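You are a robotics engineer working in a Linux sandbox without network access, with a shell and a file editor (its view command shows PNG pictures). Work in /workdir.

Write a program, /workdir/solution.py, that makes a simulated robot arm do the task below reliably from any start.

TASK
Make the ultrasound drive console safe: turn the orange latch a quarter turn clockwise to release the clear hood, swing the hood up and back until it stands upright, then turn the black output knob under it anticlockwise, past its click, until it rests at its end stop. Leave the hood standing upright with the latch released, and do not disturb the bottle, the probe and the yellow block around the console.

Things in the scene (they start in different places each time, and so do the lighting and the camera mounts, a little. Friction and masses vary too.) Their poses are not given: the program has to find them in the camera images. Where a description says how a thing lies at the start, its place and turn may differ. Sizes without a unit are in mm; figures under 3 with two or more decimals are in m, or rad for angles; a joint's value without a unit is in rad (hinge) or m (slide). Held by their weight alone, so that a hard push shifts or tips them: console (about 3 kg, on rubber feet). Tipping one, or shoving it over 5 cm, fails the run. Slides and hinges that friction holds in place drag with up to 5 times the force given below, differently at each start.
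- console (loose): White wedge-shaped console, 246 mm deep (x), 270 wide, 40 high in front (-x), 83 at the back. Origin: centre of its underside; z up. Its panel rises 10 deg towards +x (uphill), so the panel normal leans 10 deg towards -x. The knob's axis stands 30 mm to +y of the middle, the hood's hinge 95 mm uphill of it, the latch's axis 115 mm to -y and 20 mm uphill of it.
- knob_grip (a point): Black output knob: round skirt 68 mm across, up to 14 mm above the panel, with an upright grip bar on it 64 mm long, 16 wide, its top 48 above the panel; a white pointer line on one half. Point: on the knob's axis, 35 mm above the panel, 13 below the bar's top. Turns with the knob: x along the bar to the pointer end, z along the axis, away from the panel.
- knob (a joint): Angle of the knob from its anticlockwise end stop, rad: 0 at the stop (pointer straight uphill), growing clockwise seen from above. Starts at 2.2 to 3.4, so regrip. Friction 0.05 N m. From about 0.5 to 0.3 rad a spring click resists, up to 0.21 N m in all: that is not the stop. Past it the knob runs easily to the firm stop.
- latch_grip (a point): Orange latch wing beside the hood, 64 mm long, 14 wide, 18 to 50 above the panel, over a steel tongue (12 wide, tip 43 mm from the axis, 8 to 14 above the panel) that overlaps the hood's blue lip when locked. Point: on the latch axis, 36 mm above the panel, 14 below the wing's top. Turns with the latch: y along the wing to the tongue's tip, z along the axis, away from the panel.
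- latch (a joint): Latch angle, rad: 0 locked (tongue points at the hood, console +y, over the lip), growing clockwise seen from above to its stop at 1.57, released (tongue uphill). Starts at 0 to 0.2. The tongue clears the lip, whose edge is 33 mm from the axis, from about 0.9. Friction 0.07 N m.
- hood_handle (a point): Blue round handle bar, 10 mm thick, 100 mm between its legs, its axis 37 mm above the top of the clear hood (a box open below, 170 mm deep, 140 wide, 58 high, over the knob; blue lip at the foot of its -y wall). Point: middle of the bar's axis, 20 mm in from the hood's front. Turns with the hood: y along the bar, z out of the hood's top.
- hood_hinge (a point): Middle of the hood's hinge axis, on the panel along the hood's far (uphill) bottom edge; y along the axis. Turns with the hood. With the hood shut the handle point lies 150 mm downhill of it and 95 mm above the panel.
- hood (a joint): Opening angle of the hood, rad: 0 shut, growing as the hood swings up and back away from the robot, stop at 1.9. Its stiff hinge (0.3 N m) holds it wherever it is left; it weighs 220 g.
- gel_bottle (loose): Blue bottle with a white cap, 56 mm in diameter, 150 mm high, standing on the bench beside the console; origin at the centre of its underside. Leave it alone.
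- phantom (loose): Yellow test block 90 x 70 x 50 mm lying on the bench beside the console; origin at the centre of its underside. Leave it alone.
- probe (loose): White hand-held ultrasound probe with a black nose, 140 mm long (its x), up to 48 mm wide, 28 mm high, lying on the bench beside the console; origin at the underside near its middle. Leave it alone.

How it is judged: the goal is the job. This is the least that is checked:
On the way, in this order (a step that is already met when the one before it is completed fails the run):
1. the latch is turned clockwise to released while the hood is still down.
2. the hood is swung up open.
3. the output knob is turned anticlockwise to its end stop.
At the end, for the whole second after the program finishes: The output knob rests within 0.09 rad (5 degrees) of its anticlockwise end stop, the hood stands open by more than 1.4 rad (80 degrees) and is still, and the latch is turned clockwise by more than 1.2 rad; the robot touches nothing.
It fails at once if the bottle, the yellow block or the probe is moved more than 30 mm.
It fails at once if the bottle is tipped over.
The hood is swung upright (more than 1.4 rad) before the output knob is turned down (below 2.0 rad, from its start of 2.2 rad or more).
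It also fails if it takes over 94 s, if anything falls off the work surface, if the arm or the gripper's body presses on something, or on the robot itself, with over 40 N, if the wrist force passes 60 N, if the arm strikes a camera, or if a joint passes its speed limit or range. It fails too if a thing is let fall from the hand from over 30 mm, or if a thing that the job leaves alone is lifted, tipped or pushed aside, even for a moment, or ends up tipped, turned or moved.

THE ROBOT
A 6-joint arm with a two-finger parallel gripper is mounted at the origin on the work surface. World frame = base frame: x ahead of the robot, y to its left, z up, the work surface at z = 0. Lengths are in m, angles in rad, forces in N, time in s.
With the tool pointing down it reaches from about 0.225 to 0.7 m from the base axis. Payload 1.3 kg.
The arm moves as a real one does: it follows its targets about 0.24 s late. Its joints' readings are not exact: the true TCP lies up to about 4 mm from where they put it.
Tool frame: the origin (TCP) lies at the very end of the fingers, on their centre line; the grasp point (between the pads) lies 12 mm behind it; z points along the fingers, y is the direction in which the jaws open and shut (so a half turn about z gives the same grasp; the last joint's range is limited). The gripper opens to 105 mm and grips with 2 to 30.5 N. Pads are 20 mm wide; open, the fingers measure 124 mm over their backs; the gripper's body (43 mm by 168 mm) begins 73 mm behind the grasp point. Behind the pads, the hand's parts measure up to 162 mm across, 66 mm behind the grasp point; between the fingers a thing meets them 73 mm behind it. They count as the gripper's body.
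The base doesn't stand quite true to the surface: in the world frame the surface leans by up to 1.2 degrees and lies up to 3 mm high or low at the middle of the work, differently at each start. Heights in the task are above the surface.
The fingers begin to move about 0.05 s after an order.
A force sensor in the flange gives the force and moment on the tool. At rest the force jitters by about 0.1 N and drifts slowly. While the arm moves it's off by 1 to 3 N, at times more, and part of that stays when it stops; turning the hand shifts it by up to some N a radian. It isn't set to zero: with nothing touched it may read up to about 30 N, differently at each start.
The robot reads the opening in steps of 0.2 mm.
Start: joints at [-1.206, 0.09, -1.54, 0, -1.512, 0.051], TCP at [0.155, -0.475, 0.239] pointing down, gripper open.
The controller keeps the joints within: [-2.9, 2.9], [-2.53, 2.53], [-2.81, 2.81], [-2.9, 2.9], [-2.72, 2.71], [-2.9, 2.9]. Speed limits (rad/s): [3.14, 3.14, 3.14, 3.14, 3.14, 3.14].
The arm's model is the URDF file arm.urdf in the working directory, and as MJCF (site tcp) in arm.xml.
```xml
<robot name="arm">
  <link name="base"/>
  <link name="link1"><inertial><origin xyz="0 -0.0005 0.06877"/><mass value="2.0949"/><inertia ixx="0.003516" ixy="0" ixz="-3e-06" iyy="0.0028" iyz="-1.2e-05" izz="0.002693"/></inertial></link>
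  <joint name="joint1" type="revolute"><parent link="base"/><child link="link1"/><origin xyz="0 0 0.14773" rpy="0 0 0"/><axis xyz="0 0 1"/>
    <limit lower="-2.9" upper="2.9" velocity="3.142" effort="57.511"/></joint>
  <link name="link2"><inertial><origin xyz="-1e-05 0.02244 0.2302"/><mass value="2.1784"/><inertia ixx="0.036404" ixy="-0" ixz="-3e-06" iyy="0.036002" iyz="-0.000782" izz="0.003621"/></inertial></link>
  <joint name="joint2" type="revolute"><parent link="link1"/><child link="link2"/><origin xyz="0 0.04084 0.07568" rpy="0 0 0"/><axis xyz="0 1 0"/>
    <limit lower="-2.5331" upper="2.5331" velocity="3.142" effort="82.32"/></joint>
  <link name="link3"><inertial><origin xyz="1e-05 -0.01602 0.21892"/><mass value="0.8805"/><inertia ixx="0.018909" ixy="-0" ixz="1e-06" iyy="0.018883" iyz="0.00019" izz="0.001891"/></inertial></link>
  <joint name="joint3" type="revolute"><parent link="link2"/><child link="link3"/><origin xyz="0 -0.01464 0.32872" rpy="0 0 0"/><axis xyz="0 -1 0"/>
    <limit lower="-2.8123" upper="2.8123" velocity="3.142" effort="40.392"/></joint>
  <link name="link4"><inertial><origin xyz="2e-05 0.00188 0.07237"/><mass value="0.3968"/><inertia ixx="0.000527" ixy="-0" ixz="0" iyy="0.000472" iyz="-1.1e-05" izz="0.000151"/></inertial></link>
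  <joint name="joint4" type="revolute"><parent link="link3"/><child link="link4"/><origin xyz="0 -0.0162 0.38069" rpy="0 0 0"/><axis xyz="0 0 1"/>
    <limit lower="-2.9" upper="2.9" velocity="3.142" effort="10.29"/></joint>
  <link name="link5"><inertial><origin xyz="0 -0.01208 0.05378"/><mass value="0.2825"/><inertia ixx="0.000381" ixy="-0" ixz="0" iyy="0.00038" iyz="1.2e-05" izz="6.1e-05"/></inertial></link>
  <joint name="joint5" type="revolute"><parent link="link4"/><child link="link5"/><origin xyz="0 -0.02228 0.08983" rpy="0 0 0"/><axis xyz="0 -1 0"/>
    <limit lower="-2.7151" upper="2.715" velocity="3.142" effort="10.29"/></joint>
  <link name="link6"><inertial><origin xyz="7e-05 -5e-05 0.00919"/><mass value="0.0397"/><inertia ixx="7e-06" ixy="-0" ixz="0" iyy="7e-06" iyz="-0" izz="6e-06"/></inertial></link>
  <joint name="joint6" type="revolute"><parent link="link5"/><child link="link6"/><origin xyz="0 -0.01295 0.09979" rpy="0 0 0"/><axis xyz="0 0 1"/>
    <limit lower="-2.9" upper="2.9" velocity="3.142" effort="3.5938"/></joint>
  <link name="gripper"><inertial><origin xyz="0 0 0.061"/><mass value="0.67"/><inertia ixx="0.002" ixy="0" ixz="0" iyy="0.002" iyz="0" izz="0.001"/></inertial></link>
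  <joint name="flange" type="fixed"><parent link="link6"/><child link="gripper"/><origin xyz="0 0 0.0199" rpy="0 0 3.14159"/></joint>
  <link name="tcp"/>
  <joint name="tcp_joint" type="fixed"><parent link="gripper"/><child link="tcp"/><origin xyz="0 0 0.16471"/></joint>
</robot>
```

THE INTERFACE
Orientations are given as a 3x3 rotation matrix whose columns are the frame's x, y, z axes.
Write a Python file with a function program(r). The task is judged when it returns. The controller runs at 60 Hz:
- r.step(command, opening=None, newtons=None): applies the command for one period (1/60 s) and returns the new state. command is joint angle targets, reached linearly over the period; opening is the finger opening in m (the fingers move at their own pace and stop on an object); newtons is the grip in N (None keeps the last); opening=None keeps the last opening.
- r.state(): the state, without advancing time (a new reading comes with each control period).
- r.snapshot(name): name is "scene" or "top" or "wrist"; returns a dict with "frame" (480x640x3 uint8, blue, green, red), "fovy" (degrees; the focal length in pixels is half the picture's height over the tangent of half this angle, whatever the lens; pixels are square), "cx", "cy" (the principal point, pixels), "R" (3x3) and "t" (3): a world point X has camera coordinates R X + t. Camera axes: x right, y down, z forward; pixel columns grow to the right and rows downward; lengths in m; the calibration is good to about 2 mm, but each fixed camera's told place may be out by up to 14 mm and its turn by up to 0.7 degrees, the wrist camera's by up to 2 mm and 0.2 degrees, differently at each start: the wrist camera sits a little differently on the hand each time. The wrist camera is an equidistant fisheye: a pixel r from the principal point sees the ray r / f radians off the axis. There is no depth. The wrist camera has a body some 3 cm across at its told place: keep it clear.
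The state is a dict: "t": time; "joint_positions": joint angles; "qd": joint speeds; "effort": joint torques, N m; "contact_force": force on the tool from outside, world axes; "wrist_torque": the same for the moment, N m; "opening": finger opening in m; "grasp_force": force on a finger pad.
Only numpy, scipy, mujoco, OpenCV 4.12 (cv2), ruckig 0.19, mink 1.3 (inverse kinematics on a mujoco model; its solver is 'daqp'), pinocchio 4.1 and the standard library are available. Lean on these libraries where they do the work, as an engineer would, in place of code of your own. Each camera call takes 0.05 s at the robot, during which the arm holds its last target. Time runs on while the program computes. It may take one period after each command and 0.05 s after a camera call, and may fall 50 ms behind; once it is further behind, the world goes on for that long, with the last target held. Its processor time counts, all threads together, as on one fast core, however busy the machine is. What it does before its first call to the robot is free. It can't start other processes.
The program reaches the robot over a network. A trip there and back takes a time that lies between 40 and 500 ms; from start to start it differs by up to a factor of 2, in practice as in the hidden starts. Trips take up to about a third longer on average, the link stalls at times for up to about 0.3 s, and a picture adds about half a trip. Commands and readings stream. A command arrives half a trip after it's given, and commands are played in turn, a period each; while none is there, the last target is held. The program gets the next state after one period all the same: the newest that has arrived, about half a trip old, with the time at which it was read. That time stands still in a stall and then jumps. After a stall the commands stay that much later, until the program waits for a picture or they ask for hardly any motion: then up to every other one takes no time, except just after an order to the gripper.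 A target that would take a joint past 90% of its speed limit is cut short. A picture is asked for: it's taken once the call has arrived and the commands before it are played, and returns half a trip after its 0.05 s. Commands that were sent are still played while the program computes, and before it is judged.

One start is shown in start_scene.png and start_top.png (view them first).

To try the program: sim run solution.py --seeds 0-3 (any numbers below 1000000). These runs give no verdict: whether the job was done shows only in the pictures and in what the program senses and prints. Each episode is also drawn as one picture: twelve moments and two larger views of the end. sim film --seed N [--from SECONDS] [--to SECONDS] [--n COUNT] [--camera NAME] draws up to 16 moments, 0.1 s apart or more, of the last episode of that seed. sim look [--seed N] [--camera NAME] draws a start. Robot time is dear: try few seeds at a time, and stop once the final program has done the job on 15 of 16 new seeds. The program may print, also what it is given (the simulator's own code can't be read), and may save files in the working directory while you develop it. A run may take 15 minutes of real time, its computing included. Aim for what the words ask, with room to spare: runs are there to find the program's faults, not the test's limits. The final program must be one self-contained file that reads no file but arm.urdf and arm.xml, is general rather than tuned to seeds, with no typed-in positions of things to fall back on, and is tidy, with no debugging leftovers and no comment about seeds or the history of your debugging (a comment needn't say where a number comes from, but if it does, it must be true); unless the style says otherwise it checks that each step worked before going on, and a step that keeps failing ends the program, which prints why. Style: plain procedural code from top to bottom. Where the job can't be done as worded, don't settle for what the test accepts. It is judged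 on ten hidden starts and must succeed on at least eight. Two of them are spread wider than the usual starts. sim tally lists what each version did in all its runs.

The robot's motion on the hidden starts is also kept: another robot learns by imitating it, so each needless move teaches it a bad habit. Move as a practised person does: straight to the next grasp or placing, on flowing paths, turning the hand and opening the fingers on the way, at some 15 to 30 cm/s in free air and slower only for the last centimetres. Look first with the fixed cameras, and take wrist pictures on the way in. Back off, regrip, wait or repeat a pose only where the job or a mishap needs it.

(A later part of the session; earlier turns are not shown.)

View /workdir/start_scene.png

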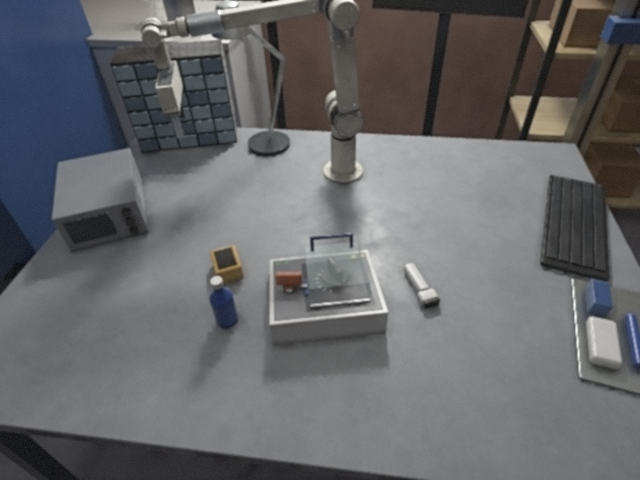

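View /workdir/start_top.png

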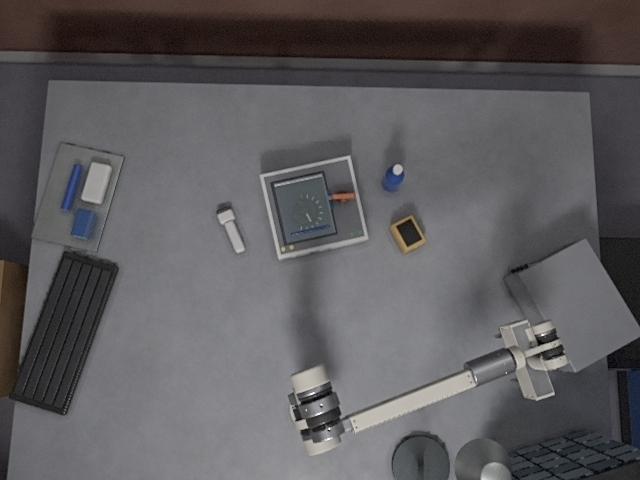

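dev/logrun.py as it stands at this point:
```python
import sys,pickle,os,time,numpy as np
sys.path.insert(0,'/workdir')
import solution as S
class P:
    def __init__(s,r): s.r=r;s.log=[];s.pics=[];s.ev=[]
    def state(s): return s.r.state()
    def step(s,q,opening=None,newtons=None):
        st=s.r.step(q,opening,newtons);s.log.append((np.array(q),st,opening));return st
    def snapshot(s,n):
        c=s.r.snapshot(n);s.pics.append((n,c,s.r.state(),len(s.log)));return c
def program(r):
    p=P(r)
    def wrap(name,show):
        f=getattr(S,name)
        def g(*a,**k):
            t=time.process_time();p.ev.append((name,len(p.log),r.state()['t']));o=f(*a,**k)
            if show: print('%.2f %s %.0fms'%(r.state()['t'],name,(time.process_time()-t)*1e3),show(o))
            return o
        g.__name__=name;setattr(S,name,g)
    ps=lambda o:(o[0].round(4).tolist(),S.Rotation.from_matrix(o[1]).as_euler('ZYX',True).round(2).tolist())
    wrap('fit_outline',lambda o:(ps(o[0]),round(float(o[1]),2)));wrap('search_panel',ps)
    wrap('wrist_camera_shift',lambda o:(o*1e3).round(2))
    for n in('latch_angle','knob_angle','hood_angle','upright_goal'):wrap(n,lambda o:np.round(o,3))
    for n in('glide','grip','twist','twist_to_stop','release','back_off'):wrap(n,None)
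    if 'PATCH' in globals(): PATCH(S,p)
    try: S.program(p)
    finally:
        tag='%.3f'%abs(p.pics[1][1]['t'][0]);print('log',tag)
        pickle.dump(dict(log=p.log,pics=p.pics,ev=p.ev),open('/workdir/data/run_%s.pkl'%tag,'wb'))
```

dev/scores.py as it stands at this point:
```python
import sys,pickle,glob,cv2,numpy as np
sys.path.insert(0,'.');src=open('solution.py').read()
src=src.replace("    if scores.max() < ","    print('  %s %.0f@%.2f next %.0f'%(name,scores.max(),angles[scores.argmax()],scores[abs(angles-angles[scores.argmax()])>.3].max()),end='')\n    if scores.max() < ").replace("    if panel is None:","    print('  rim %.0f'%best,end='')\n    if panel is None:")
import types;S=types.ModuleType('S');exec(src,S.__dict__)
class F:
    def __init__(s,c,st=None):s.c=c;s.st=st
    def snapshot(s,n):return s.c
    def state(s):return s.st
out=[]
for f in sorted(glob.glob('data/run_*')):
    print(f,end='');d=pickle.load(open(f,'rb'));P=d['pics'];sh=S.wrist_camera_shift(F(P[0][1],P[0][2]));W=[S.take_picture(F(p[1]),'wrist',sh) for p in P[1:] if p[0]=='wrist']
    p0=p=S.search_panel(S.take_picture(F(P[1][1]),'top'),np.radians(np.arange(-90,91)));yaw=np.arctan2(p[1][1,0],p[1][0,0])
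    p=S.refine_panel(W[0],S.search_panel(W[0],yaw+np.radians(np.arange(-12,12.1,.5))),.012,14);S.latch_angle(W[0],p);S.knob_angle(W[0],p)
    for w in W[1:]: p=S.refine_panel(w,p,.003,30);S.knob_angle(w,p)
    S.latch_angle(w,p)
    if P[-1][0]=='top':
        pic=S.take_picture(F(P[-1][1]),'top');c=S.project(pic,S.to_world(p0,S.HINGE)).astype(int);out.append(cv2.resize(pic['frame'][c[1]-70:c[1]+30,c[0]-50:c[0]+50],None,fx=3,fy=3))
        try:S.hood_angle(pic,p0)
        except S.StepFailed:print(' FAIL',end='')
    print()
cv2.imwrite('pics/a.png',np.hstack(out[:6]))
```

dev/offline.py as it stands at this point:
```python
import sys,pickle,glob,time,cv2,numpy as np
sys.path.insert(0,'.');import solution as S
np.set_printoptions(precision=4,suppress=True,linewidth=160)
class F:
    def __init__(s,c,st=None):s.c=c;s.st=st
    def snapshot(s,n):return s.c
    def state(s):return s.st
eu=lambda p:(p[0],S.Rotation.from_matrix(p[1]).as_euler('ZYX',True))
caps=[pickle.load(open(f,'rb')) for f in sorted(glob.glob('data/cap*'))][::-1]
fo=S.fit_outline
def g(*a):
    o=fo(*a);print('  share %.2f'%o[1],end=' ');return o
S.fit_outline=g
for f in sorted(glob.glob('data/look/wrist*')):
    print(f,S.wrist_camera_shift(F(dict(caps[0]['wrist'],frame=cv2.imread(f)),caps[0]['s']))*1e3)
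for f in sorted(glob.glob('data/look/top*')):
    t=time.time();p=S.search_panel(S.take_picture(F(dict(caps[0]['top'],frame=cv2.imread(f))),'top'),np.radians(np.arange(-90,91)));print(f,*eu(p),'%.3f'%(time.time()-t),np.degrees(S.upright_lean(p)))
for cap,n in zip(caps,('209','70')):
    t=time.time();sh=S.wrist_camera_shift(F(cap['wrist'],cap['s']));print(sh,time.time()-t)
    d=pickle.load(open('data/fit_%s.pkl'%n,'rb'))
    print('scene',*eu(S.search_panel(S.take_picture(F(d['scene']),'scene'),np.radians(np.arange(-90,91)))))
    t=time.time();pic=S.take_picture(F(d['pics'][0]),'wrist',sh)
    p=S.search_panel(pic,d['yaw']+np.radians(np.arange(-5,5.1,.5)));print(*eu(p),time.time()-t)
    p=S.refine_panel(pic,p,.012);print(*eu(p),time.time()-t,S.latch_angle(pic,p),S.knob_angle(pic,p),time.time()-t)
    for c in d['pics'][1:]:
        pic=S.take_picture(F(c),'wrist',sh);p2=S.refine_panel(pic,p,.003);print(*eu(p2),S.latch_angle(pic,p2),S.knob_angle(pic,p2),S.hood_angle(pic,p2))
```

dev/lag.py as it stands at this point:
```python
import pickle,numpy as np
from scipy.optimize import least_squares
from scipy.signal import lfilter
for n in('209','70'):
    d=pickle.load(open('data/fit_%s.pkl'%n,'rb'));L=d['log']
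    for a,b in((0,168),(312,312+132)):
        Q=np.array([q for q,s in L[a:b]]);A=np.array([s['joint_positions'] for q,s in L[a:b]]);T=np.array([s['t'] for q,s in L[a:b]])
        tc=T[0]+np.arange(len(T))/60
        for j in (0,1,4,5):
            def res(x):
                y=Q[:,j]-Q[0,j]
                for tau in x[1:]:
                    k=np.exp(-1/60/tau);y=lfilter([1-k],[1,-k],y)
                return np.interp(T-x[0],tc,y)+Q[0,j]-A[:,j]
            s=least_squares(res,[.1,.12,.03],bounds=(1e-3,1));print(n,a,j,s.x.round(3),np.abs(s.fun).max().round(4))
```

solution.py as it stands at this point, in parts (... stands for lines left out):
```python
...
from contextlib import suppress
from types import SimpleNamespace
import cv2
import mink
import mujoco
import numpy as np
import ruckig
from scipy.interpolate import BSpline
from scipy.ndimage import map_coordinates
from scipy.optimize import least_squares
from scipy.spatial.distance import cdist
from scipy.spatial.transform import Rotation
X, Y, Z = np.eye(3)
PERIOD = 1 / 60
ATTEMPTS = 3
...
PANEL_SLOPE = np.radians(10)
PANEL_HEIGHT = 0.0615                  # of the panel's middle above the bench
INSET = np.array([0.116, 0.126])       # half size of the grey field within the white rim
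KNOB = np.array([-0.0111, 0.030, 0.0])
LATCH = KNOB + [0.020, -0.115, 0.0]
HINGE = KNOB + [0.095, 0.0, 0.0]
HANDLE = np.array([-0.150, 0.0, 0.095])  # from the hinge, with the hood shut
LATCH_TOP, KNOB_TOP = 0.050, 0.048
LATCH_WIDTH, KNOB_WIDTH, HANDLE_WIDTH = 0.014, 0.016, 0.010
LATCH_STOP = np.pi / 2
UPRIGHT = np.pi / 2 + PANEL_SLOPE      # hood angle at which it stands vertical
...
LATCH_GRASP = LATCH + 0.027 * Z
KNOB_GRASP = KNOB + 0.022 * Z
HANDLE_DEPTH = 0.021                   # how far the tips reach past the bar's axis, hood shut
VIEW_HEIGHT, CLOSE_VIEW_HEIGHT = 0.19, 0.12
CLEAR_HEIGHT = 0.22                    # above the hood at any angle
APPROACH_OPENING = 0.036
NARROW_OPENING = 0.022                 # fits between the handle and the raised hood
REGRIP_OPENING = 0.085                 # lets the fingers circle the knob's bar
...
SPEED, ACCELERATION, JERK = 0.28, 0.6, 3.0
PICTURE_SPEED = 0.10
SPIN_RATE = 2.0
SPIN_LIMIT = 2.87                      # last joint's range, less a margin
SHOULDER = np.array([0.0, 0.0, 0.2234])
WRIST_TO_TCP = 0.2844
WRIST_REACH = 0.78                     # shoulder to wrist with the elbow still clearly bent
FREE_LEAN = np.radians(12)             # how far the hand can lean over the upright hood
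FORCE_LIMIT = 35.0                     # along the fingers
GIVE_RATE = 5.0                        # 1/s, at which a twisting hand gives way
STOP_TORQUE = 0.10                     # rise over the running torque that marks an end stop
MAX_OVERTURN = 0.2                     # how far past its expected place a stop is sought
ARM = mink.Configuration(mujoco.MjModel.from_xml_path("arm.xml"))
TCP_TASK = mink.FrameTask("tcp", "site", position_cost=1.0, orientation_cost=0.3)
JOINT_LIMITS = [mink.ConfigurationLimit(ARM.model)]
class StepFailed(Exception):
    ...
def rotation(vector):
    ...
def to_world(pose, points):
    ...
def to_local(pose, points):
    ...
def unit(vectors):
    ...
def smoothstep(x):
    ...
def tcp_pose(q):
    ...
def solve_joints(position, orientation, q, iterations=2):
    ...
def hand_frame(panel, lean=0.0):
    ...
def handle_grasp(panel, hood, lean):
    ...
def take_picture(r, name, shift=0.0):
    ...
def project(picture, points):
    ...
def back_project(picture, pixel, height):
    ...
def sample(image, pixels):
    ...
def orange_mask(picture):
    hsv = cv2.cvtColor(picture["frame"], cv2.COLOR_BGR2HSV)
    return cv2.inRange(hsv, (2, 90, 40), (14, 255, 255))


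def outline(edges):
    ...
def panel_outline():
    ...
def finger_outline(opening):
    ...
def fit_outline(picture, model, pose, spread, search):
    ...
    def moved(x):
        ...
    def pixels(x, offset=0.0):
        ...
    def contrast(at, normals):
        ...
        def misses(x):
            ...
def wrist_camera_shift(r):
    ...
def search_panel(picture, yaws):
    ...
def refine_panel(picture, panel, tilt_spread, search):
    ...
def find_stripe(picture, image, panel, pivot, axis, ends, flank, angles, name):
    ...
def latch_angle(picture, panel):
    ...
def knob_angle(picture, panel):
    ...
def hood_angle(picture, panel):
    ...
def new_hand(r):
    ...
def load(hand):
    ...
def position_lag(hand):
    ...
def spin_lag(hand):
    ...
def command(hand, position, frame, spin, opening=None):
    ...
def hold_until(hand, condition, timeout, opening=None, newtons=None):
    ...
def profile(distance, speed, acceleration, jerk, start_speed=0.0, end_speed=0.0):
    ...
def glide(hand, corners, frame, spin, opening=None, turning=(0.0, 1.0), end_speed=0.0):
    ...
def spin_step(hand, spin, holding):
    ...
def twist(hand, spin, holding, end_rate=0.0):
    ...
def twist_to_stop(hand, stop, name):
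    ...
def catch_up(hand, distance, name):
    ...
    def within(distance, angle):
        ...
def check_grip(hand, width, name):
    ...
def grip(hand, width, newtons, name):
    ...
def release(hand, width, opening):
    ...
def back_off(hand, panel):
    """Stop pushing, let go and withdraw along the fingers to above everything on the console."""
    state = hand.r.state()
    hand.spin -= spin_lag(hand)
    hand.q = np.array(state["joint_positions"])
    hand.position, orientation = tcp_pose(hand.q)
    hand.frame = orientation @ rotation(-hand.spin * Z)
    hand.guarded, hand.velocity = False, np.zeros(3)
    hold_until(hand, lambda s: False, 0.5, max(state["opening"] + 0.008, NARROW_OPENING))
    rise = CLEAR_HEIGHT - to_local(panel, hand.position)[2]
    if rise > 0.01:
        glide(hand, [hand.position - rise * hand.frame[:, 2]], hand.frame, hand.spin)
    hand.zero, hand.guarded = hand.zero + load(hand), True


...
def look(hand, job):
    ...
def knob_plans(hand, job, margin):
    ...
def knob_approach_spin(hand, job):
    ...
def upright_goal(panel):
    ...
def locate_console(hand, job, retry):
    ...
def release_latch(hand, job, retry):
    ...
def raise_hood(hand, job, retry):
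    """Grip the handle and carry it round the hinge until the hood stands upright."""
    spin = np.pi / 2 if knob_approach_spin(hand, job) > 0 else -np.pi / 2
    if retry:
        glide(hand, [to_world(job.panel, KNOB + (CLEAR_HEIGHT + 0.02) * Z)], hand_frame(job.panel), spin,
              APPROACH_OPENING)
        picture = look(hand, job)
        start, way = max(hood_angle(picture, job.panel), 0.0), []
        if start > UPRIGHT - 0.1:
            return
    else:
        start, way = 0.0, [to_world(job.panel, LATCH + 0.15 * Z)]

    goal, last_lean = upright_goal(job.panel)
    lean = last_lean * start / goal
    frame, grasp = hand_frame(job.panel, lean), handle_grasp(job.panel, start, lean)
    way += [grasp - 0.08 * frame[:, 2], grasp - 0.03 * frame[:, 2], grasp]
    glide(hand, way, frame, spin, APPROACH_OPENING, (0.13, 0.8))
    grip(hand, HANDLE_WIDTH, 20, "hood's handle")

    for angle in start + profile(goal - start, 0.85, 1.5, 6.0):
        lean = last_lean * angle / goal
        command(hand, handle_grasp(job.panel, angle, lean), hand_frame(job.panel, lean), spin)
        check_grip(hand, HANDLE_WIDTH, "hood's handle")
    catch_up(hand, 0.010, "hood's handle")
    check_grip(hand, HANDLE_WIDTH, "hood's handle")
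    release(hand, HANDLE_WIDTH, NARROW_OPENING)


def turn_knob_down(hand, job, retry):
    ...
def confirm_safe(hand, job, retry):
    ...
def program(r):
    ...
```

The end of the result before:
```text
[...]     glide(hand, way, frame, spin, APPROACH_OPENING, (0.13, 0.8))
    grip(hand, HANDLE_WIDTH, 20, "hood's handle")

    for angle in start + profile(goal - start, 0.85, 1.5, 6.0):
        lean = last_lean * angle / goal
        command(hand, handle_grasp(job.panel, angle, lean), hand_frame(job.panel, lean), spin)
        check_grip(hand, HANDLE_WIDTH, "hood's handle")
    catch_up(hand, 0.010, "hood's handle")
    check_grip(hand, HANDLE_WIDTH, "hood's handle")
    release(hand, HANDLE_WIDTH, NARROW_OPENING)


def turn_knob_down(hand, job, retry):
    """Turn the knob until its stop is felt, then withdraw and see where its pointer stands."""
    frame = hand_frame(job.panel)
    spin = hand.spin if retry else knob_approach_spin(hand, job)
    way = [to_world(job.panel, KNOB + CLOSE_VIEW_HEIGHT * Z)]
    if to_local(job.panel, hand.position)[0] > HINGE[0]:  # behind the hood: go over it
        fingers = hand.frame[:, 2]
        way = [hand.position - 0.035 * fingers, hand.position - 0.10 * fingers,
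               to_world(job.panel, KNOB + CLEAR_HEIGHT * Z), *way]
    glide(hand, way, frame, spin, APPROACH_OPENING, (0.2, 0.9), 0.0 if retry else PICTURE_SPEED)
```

```bash
cd /workdir; python - <<'E'
s=open('solution.py').read()
def rep(a,b):
    global s
    assert s.count(a)==1,(s.count(a),a);s=s.replace(a,b)
rep('''        glide(hand, [to_world(job.panel, KNOB + (CLEAR_HEIGHT + 0.02) * Z)], hand_frame(job.panel), spin,
              APPROACH_OPENING)
''','''        view = to_world(job.panel, KNOB + (CLEAR_HEIGHT + 0.02) * Z)
        glide(hand, [view], hand_frame(job.panel), spin, APPROACH_OPENING)
''')
rep('''        glide(hand, [hand.position - rise * hand.frame[:, 2]], hand.frame, hand.spin)
''','''        with suppress(StepFailed):  # as far as the arm reaches
            glide(hand, [hand.position - rise * hand.frame[:, 2]], hand.frame, hand.spin)
''')
open('solution.py','w').write(s)
E
sim run solution.py --seeds 100-105
```

```text
seed 100: ran (25.59 s)
  peaks (forces smoothed over 0.04 s; joint_speed as a share of its limit): {'wrist_N': 22.51, 'joint_speed': 0.64}
  printed:
    Done, as seen by the cameras: latch 1.59, hood 1.78, knob -0.02 rad.
seed 101: ran (21.44 s)
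  peaks (forces smoothed over 0.04 s; joint_speed as a share of its limit): {'wrist_N': 9.24, 'joint_speed': 0.67}
  printed:
    confirm_safe, attempt 1: the latch stands at 0.39 rad and the hood at 1.73 rad.
    confirm_safe, attempt 2: the latch stands at 0.39 rad and the hood at 1.73 rad.
    confirm_safe, attempt 3: the latch stands at 0.39 rad and the hood at 1.73 rad.
    Giving up: confirm_safe keeps failing.
seed 102: ran (21.55 s)
  peaks (forces smoothed over 0.04 s; joint_speed as a share of its limit): {'wrist_N': 15.53, 'joint_speed': 0.65}
  printed:
    Done, as seen by the cameras: latch 1.35, hood 1.75, knob 0.01 rad.
seed 103: ran (26.33 s)
  peaks (forces smoothed over 0.04 s; joint_speed as a share of its limit): {'wrist_N': 11.62, 'joint_speed': 0.66}
  printed:
    Done, as seen by the cameras: latch 1.59, hood 1.69, knob -0.03 rad.
seed 104: ran (21.14 s)
  peaks (forces smoothed over 0.04 s; joint_speed as a share of its limit): {'wrist_N': 9.32, 'joint_speed': 0.68}
  printed:
    confirm_safe, attempt 1: the latch stands at 0.50 rad and the hood at 1.75 rad.
    confirm_safe, attempt 2: the latch stands at 0.50 rad and the hood at 1.75 rad.
    confirm_safe, attempt 3: the latch stands at 0.50 rad and the hood at 1.75 rad.
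    Giving up: confirm_safe keeps failing.
seed 105: ran (22.18 s)
  peaks (forces smoothed over 0.04 s; joint_speed as a share of its limit): {'wrist_N': 8.41, 'joint_speed': 0.63}
  printed:
    Done, as seen by the cameras: latch 1.58, hood 1.77, knob -0.01 rad.
seed 100 drawn, picture: /workdir/pics/film_24_100.png
seed 101 drawn, picture: /workdir/pics/film_24_101.png
seed 102 drawn, picture: /workdir/pics/film_24_102.png
seed 103 drawn, picture: /workdir/pics/film_24_103.png
seed 104 drawn, picture: /workdir/pics/film_24_104.png
seed 105 drawn, picture: /workdir/pics/film_24_105.png
6 run
```

View /workdir/pics/film_24_101.png

```bash
cd /workdir; python - <<'E'
import cv2,numpy as np
I=[cv2.imread('pics/film_24_%d.png'%s)[675:,:600] for s in range(100,106)]
cv2.imwrite('pics/a.png',np.vstack([np.hstack(I[:3]),np.hstack(I[3:])]))
E
```

View /workdir/pics/a.png

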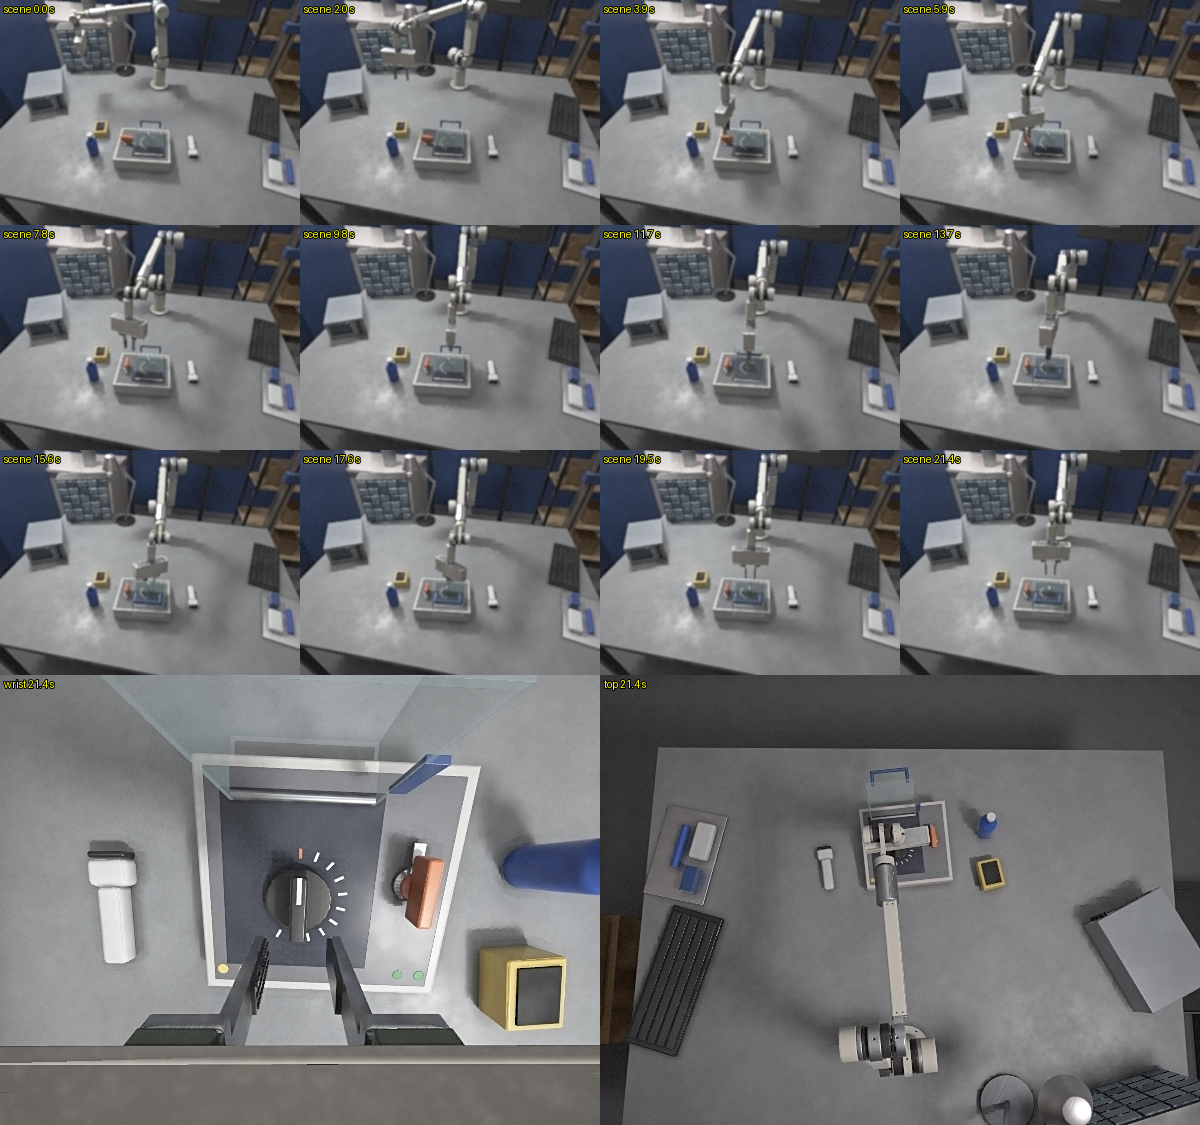

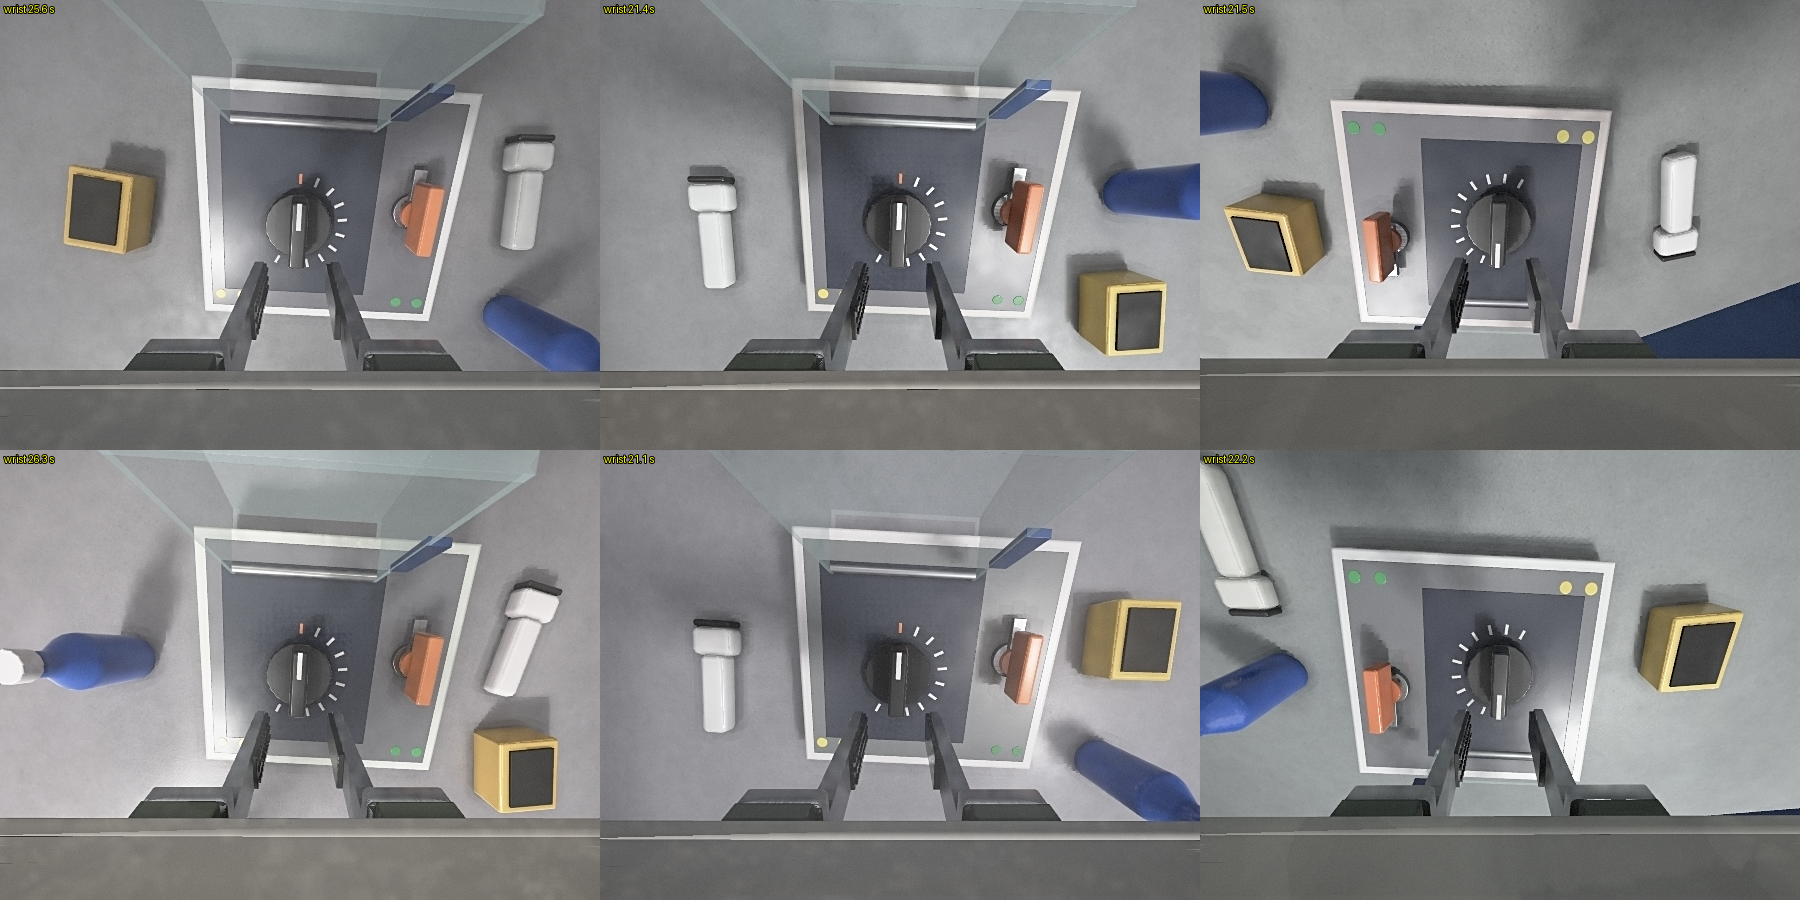

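```bash
cd /workdir; sim run dev/logrun.py --seeds 104 | grep -e log -e latch; python - <<'E'
import cv2,numpy as np,glob,pickle,os
f=max(glob.glob('data/run_*'),key=os.path.getmtime);d=pickle.load(open(f,'rb'))
I=[cv2.imread('pics/film_24_%d.png'%s)[675:,:600] for s in (101,102,104)]
I=[cv2.resize(i,(640,480)) for i in I]+[d['pics'][k][1]['frame'] for k in(2,3,4)]
out=[]
for i in I:
    h=cv2.cvtColor(i,cv2.COLOR_BGR2HSV);m=cv2.inRange(h,(0,35,60),(14,255,255));m2=cv2.inRange(h,(2,90,40),(14,255,255))
    o=i.copy();o[m>0]=(0,255,0);o[m2>0]=(0,0,255);out.append(o)
    px=h[(m>0)&(m2==0)];print(np.percentile(px,[5,50,95],axis=0).tolist())
cv2.imwrite('pics/a.png',np.vstack([np.hstack(out[:3]),np.hstack(out[3:]),np.hstack(I[3:])]))
E
```

View /workdir/pics/a.png

```text
    2.62 latch_angle 3ms 0.165
    19.58 latch_angle 3ms 0.5
    confirm_safe, attempt 1: the latch stands at 0.50 rad and the hood at 1.75 rad.
    19.71 latch_angle 3ms 0.5
    confirm_safe, attempt 2: the latch stands at 0.50 rad and the hood at 1.75 rad.
    19.82 latch_angle 3ms 0.5
    confirm_safe, attempt 3: the latch stands at 0.50 rad and the hood at 1.75 rad.
    log 0.001
[[6.0, 39.0, 85.0], [10.0, 68.0, 229.5], [12.0, 87.0, 252.0]]
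[[3.5500000000000043, 38.0, 76.0], [7.0, 70.0, 180.5], [11.0, 88.0, 251.0]]
[[6.0, 38.0, 101.0], [7.0, 69.0, 121.0], [11.0, 86.0, 251.0]]
[[6.0, 36.0, 86.45], [8.0, 62.0, 134.0], [9.0, 88.0, 187.54999999999995]]
[[5.0, 38.0, 79.0], [8.0, 68.0, 117.0], [11.0, 87.0, 215.0]]
[[6.0, 39.0, 106.0], [7.0, 73.0, 129.0], [13.0, 86.0, 251.0]]
```

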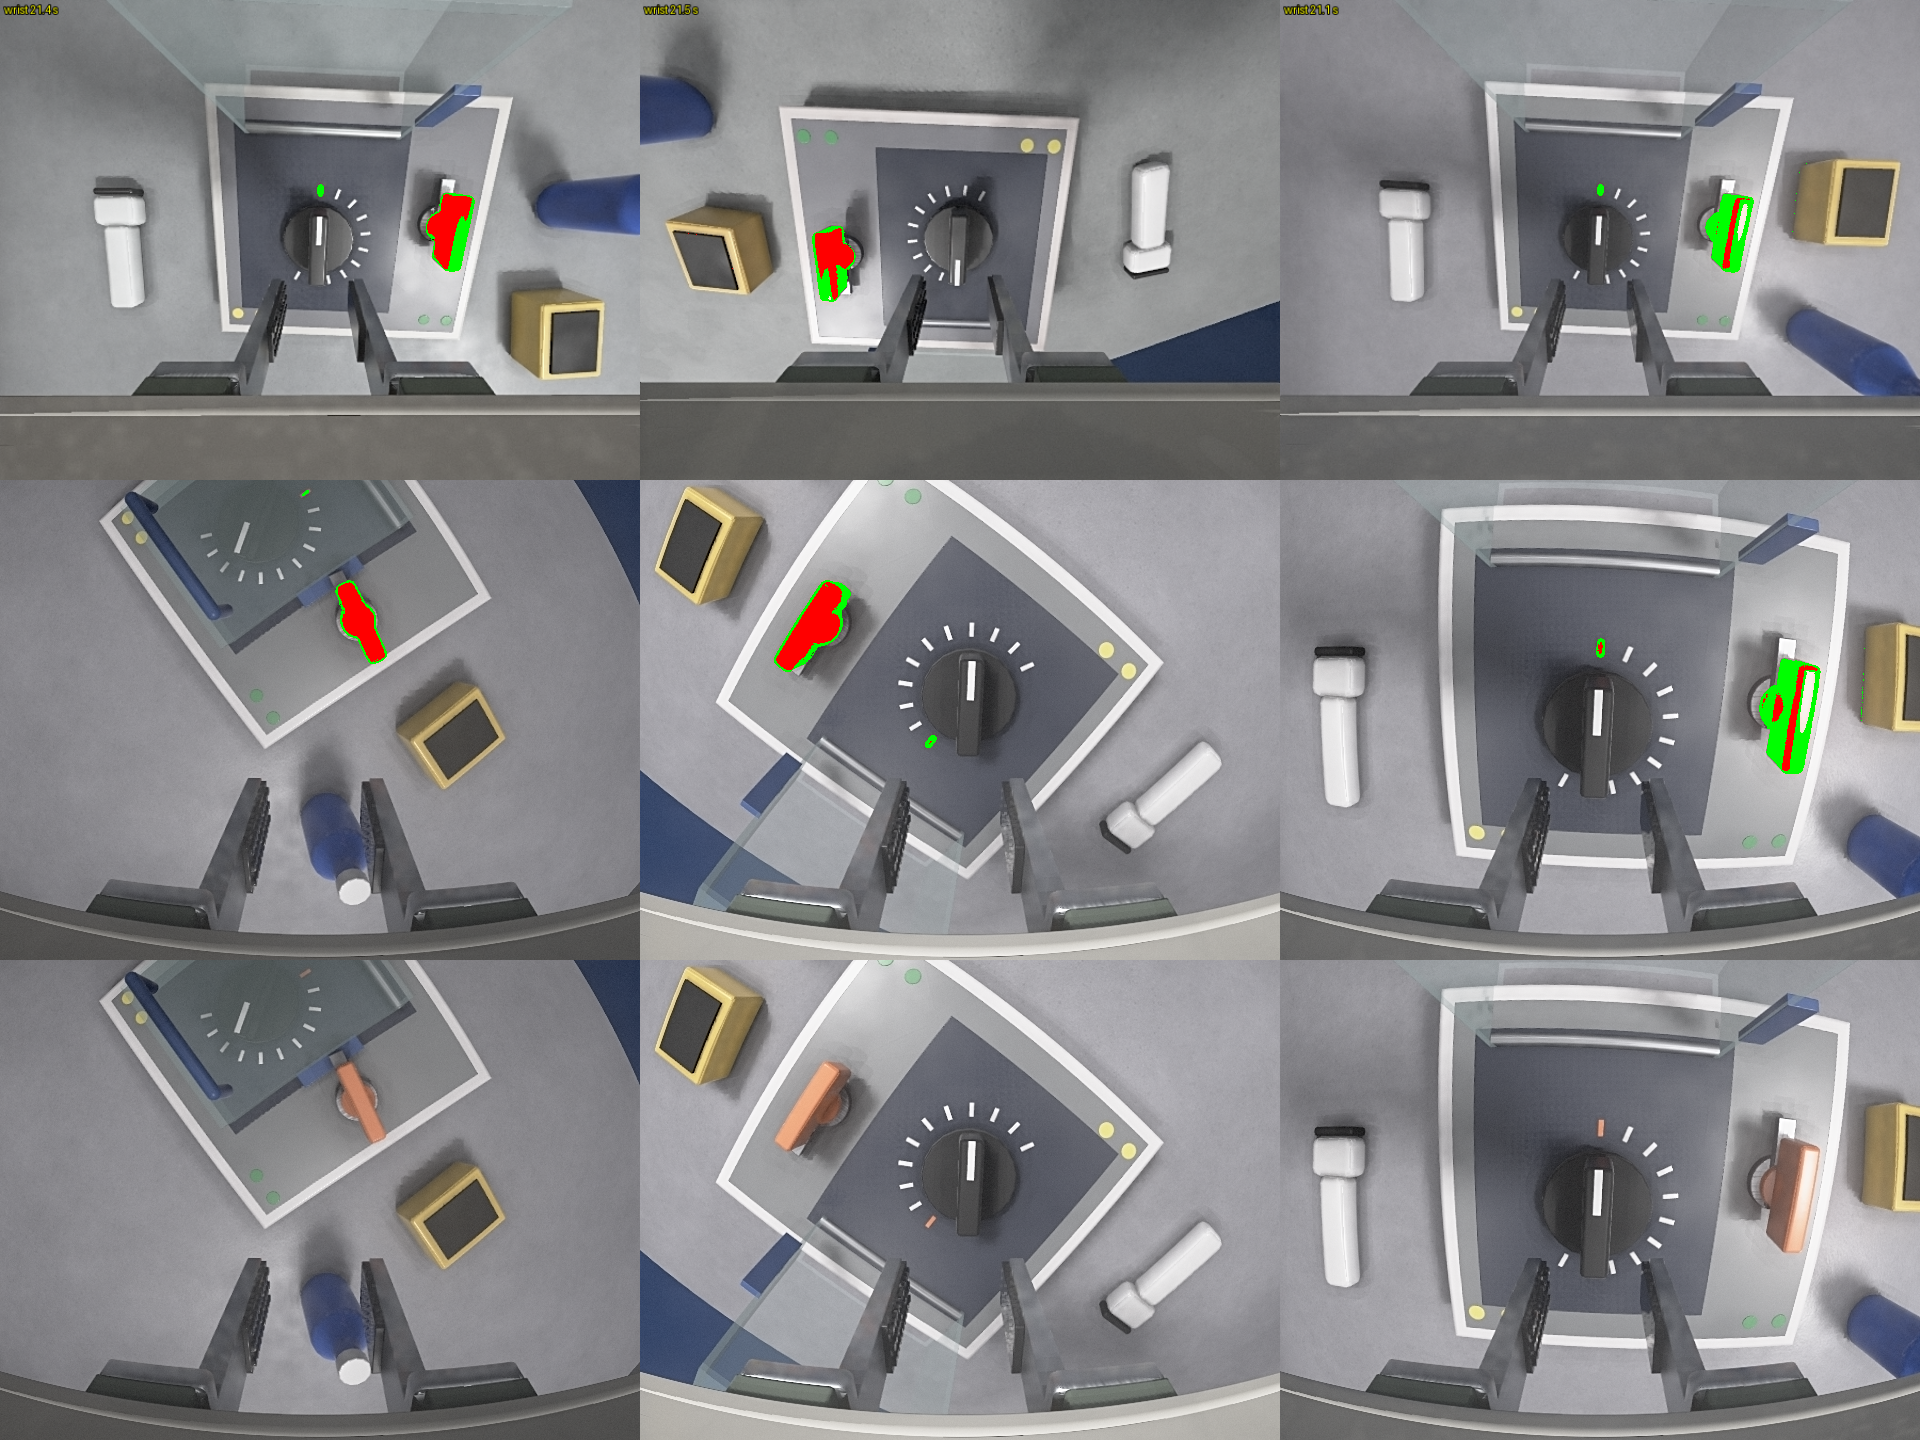

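```bash
cd /workdir; cp solution.py dev/prev.py; python - <<'E'
s=open('solution.py').read()
def rep(a,b):
    global s
    assert s.count(a)==1,(s.count(a),a);s=s.replace(a,b)
rep('''    hsv = cv2.cvtColor(picture["frame"], cv2.COLOR_BGR2HSV)
    return cv2.inRange(hsv, (2, 90, 40), (14, 255, 255))
''','''    """Orange patches, including where glare pales them or leaves a white spot within them."""
    hsv = cv2.cvtColor(picture["frame"], cv2.COLOR_BGR2HSV)
    mask = cv2.inRange(hsv, (2, 42, 70), (14, 255, 255))
    contours, _ = cv2.findContours(mask, cv2.RETR_EXTERNAL, cv2.CHAIN_APPROX_SIMPLE)
    return cv2.drawContours(mask, contours, -1, 255, cv2.FILLED)
''')
rep("[:8]:","[:12]:")
open('solution.py','w').write(s)
E
for s in $(seq 34 73); do o=$(sim look --seed $s --camera top | awk '{print $2}'); mv $o data/look/top_$s.png; done
python dev/scores.py; python - <<'E'
import sys,pickle,glob,cv2,time,numpy as np
sys.path[:0]=['.','dev'];import solution as S,prev
class F:
    def __init__(s,c):s.c=c
    def snapshot(s,n):return s.c
c=pickle.load(open('data/cap_0_1086.pkl','rb'));Y=np.radians(np.arange(-90,91));rows=[];ims=[]
for f in sorted(glob.glob('data/look/top*')):
    pic=S.take_picture(F(dict(c['top'],frame=cv2.imread(f))),'top');t=time.time();a=S.search_panel(pic,Y);t=time.time()-t;b=prev.search_panel(pic,Y)
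    n,lab,st,ce=cv2.connectedComponentsWithStats(S.orange_mask(pic));px=S.project(pic,S.to_world(a,S.LATCH+.045*S.Z)).round().astype(int);ar=st[lab[px[1],px[0]],4]
    rows.append([*a[0][:2],np.degrees(np.arctan2(a[1][1,0],a[1][0,0])),np.linalg.norm(a[0]-b[0])*1e3,ar,(st[1:,4]>ar).sum(),t])
rows=np.array(rows);np.set_printoptions(precision=3,suppress=True);print('x y yaw diff area rank t');print(rows.min(0),rows.max(0),sep='\n')
for n in('209','70'):
    d=pickle.load(open('data/fit_%s.pkl'%n,'rb'));print('scene',S.search_panel(S.take_picture(F(d['scene']),'scene'),Y)[0])
E
```

```text
data/run_0.001.pkl  rim 40  rim 27  latch 166@0.16 next 66  pointer 86@2.51 next 1  pointer 168@2.51 next 4  pointer 160@-0.02 next 50  latch 137@1.63 next 82  hood's handle 31@1.75 next 15
data/run_0.003.pkl  rim 40  rim 29  latch 160@0.05 next 75  pointer 91@2.88 next 10  pointer 147@2.84 next 13  pointer 145@-0.01 next 36  latch 132@1.59 next 59
data/run_0.004.pkl  rim 40  rim 27  latch 162@0.13 next 64  pointer 102@2.99 next 9  pointer 152@2.98 next 7  pointer 149@-0.01 next 33  latch 132@1.59 next 68  hood's handle 36@1.73 next 14
data/run_0.006.pkl  rim 40  rim 28  latch 153@0.02 next 96  pointer 101@3.05 next 7  pointer 154@3.03 next 15  pointer 155@-0.01 next 16  latch 132@1.55 next 60  hood's handle 32@1.81 next 16
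data/run_0.009.pkl  rim 40  rim 26  latch 157@0.13 next 63  pointer 100@2.81 next 4  pointer 154@2.78 next 21  pointer 139@0.02 next 51  latch 132@1.61 next 70  hood's handle 35@1.75 next 16
data/run_0.016.pkl  rim 40  rim 25  latch 175@0.03 next 65  pointer 85@3.33 next 7  pointer 142@3.33 next 14  pointer 157@-0.01 next 16  latch 136@1.53 next 70  hood's handle 33@1.76 next 14
data/run_0.017.pkl  rim 40  rim 27  latch 163@0.17 next 66  pointer 79@2.44 next 2  pointer 159@2.43 next 8  pointer 150@-0.03 next 44  latch 134@1.61 next 73  hood's handle 21@1.76 next 8
data/run_0.036.pkl  rim 40  rim 29  latch 161@0.04 next 64  pointer 97@2.44 next 2  pointer 144@2.42 next 7  pointer 136@-0.03 next 36  latch 135@1.60 next 68  hood's handle 30@1.77 next 15
x y yaw diff area rank t
[  0.483  -0.156 -41.      0.232 165.      0.      0.004]
[  0.662   0.231  49.      5.804 242.      3.      0.018]
scene [ 0.566 -0.016  0.061]
scene [0.568 0.057 0.061]
```

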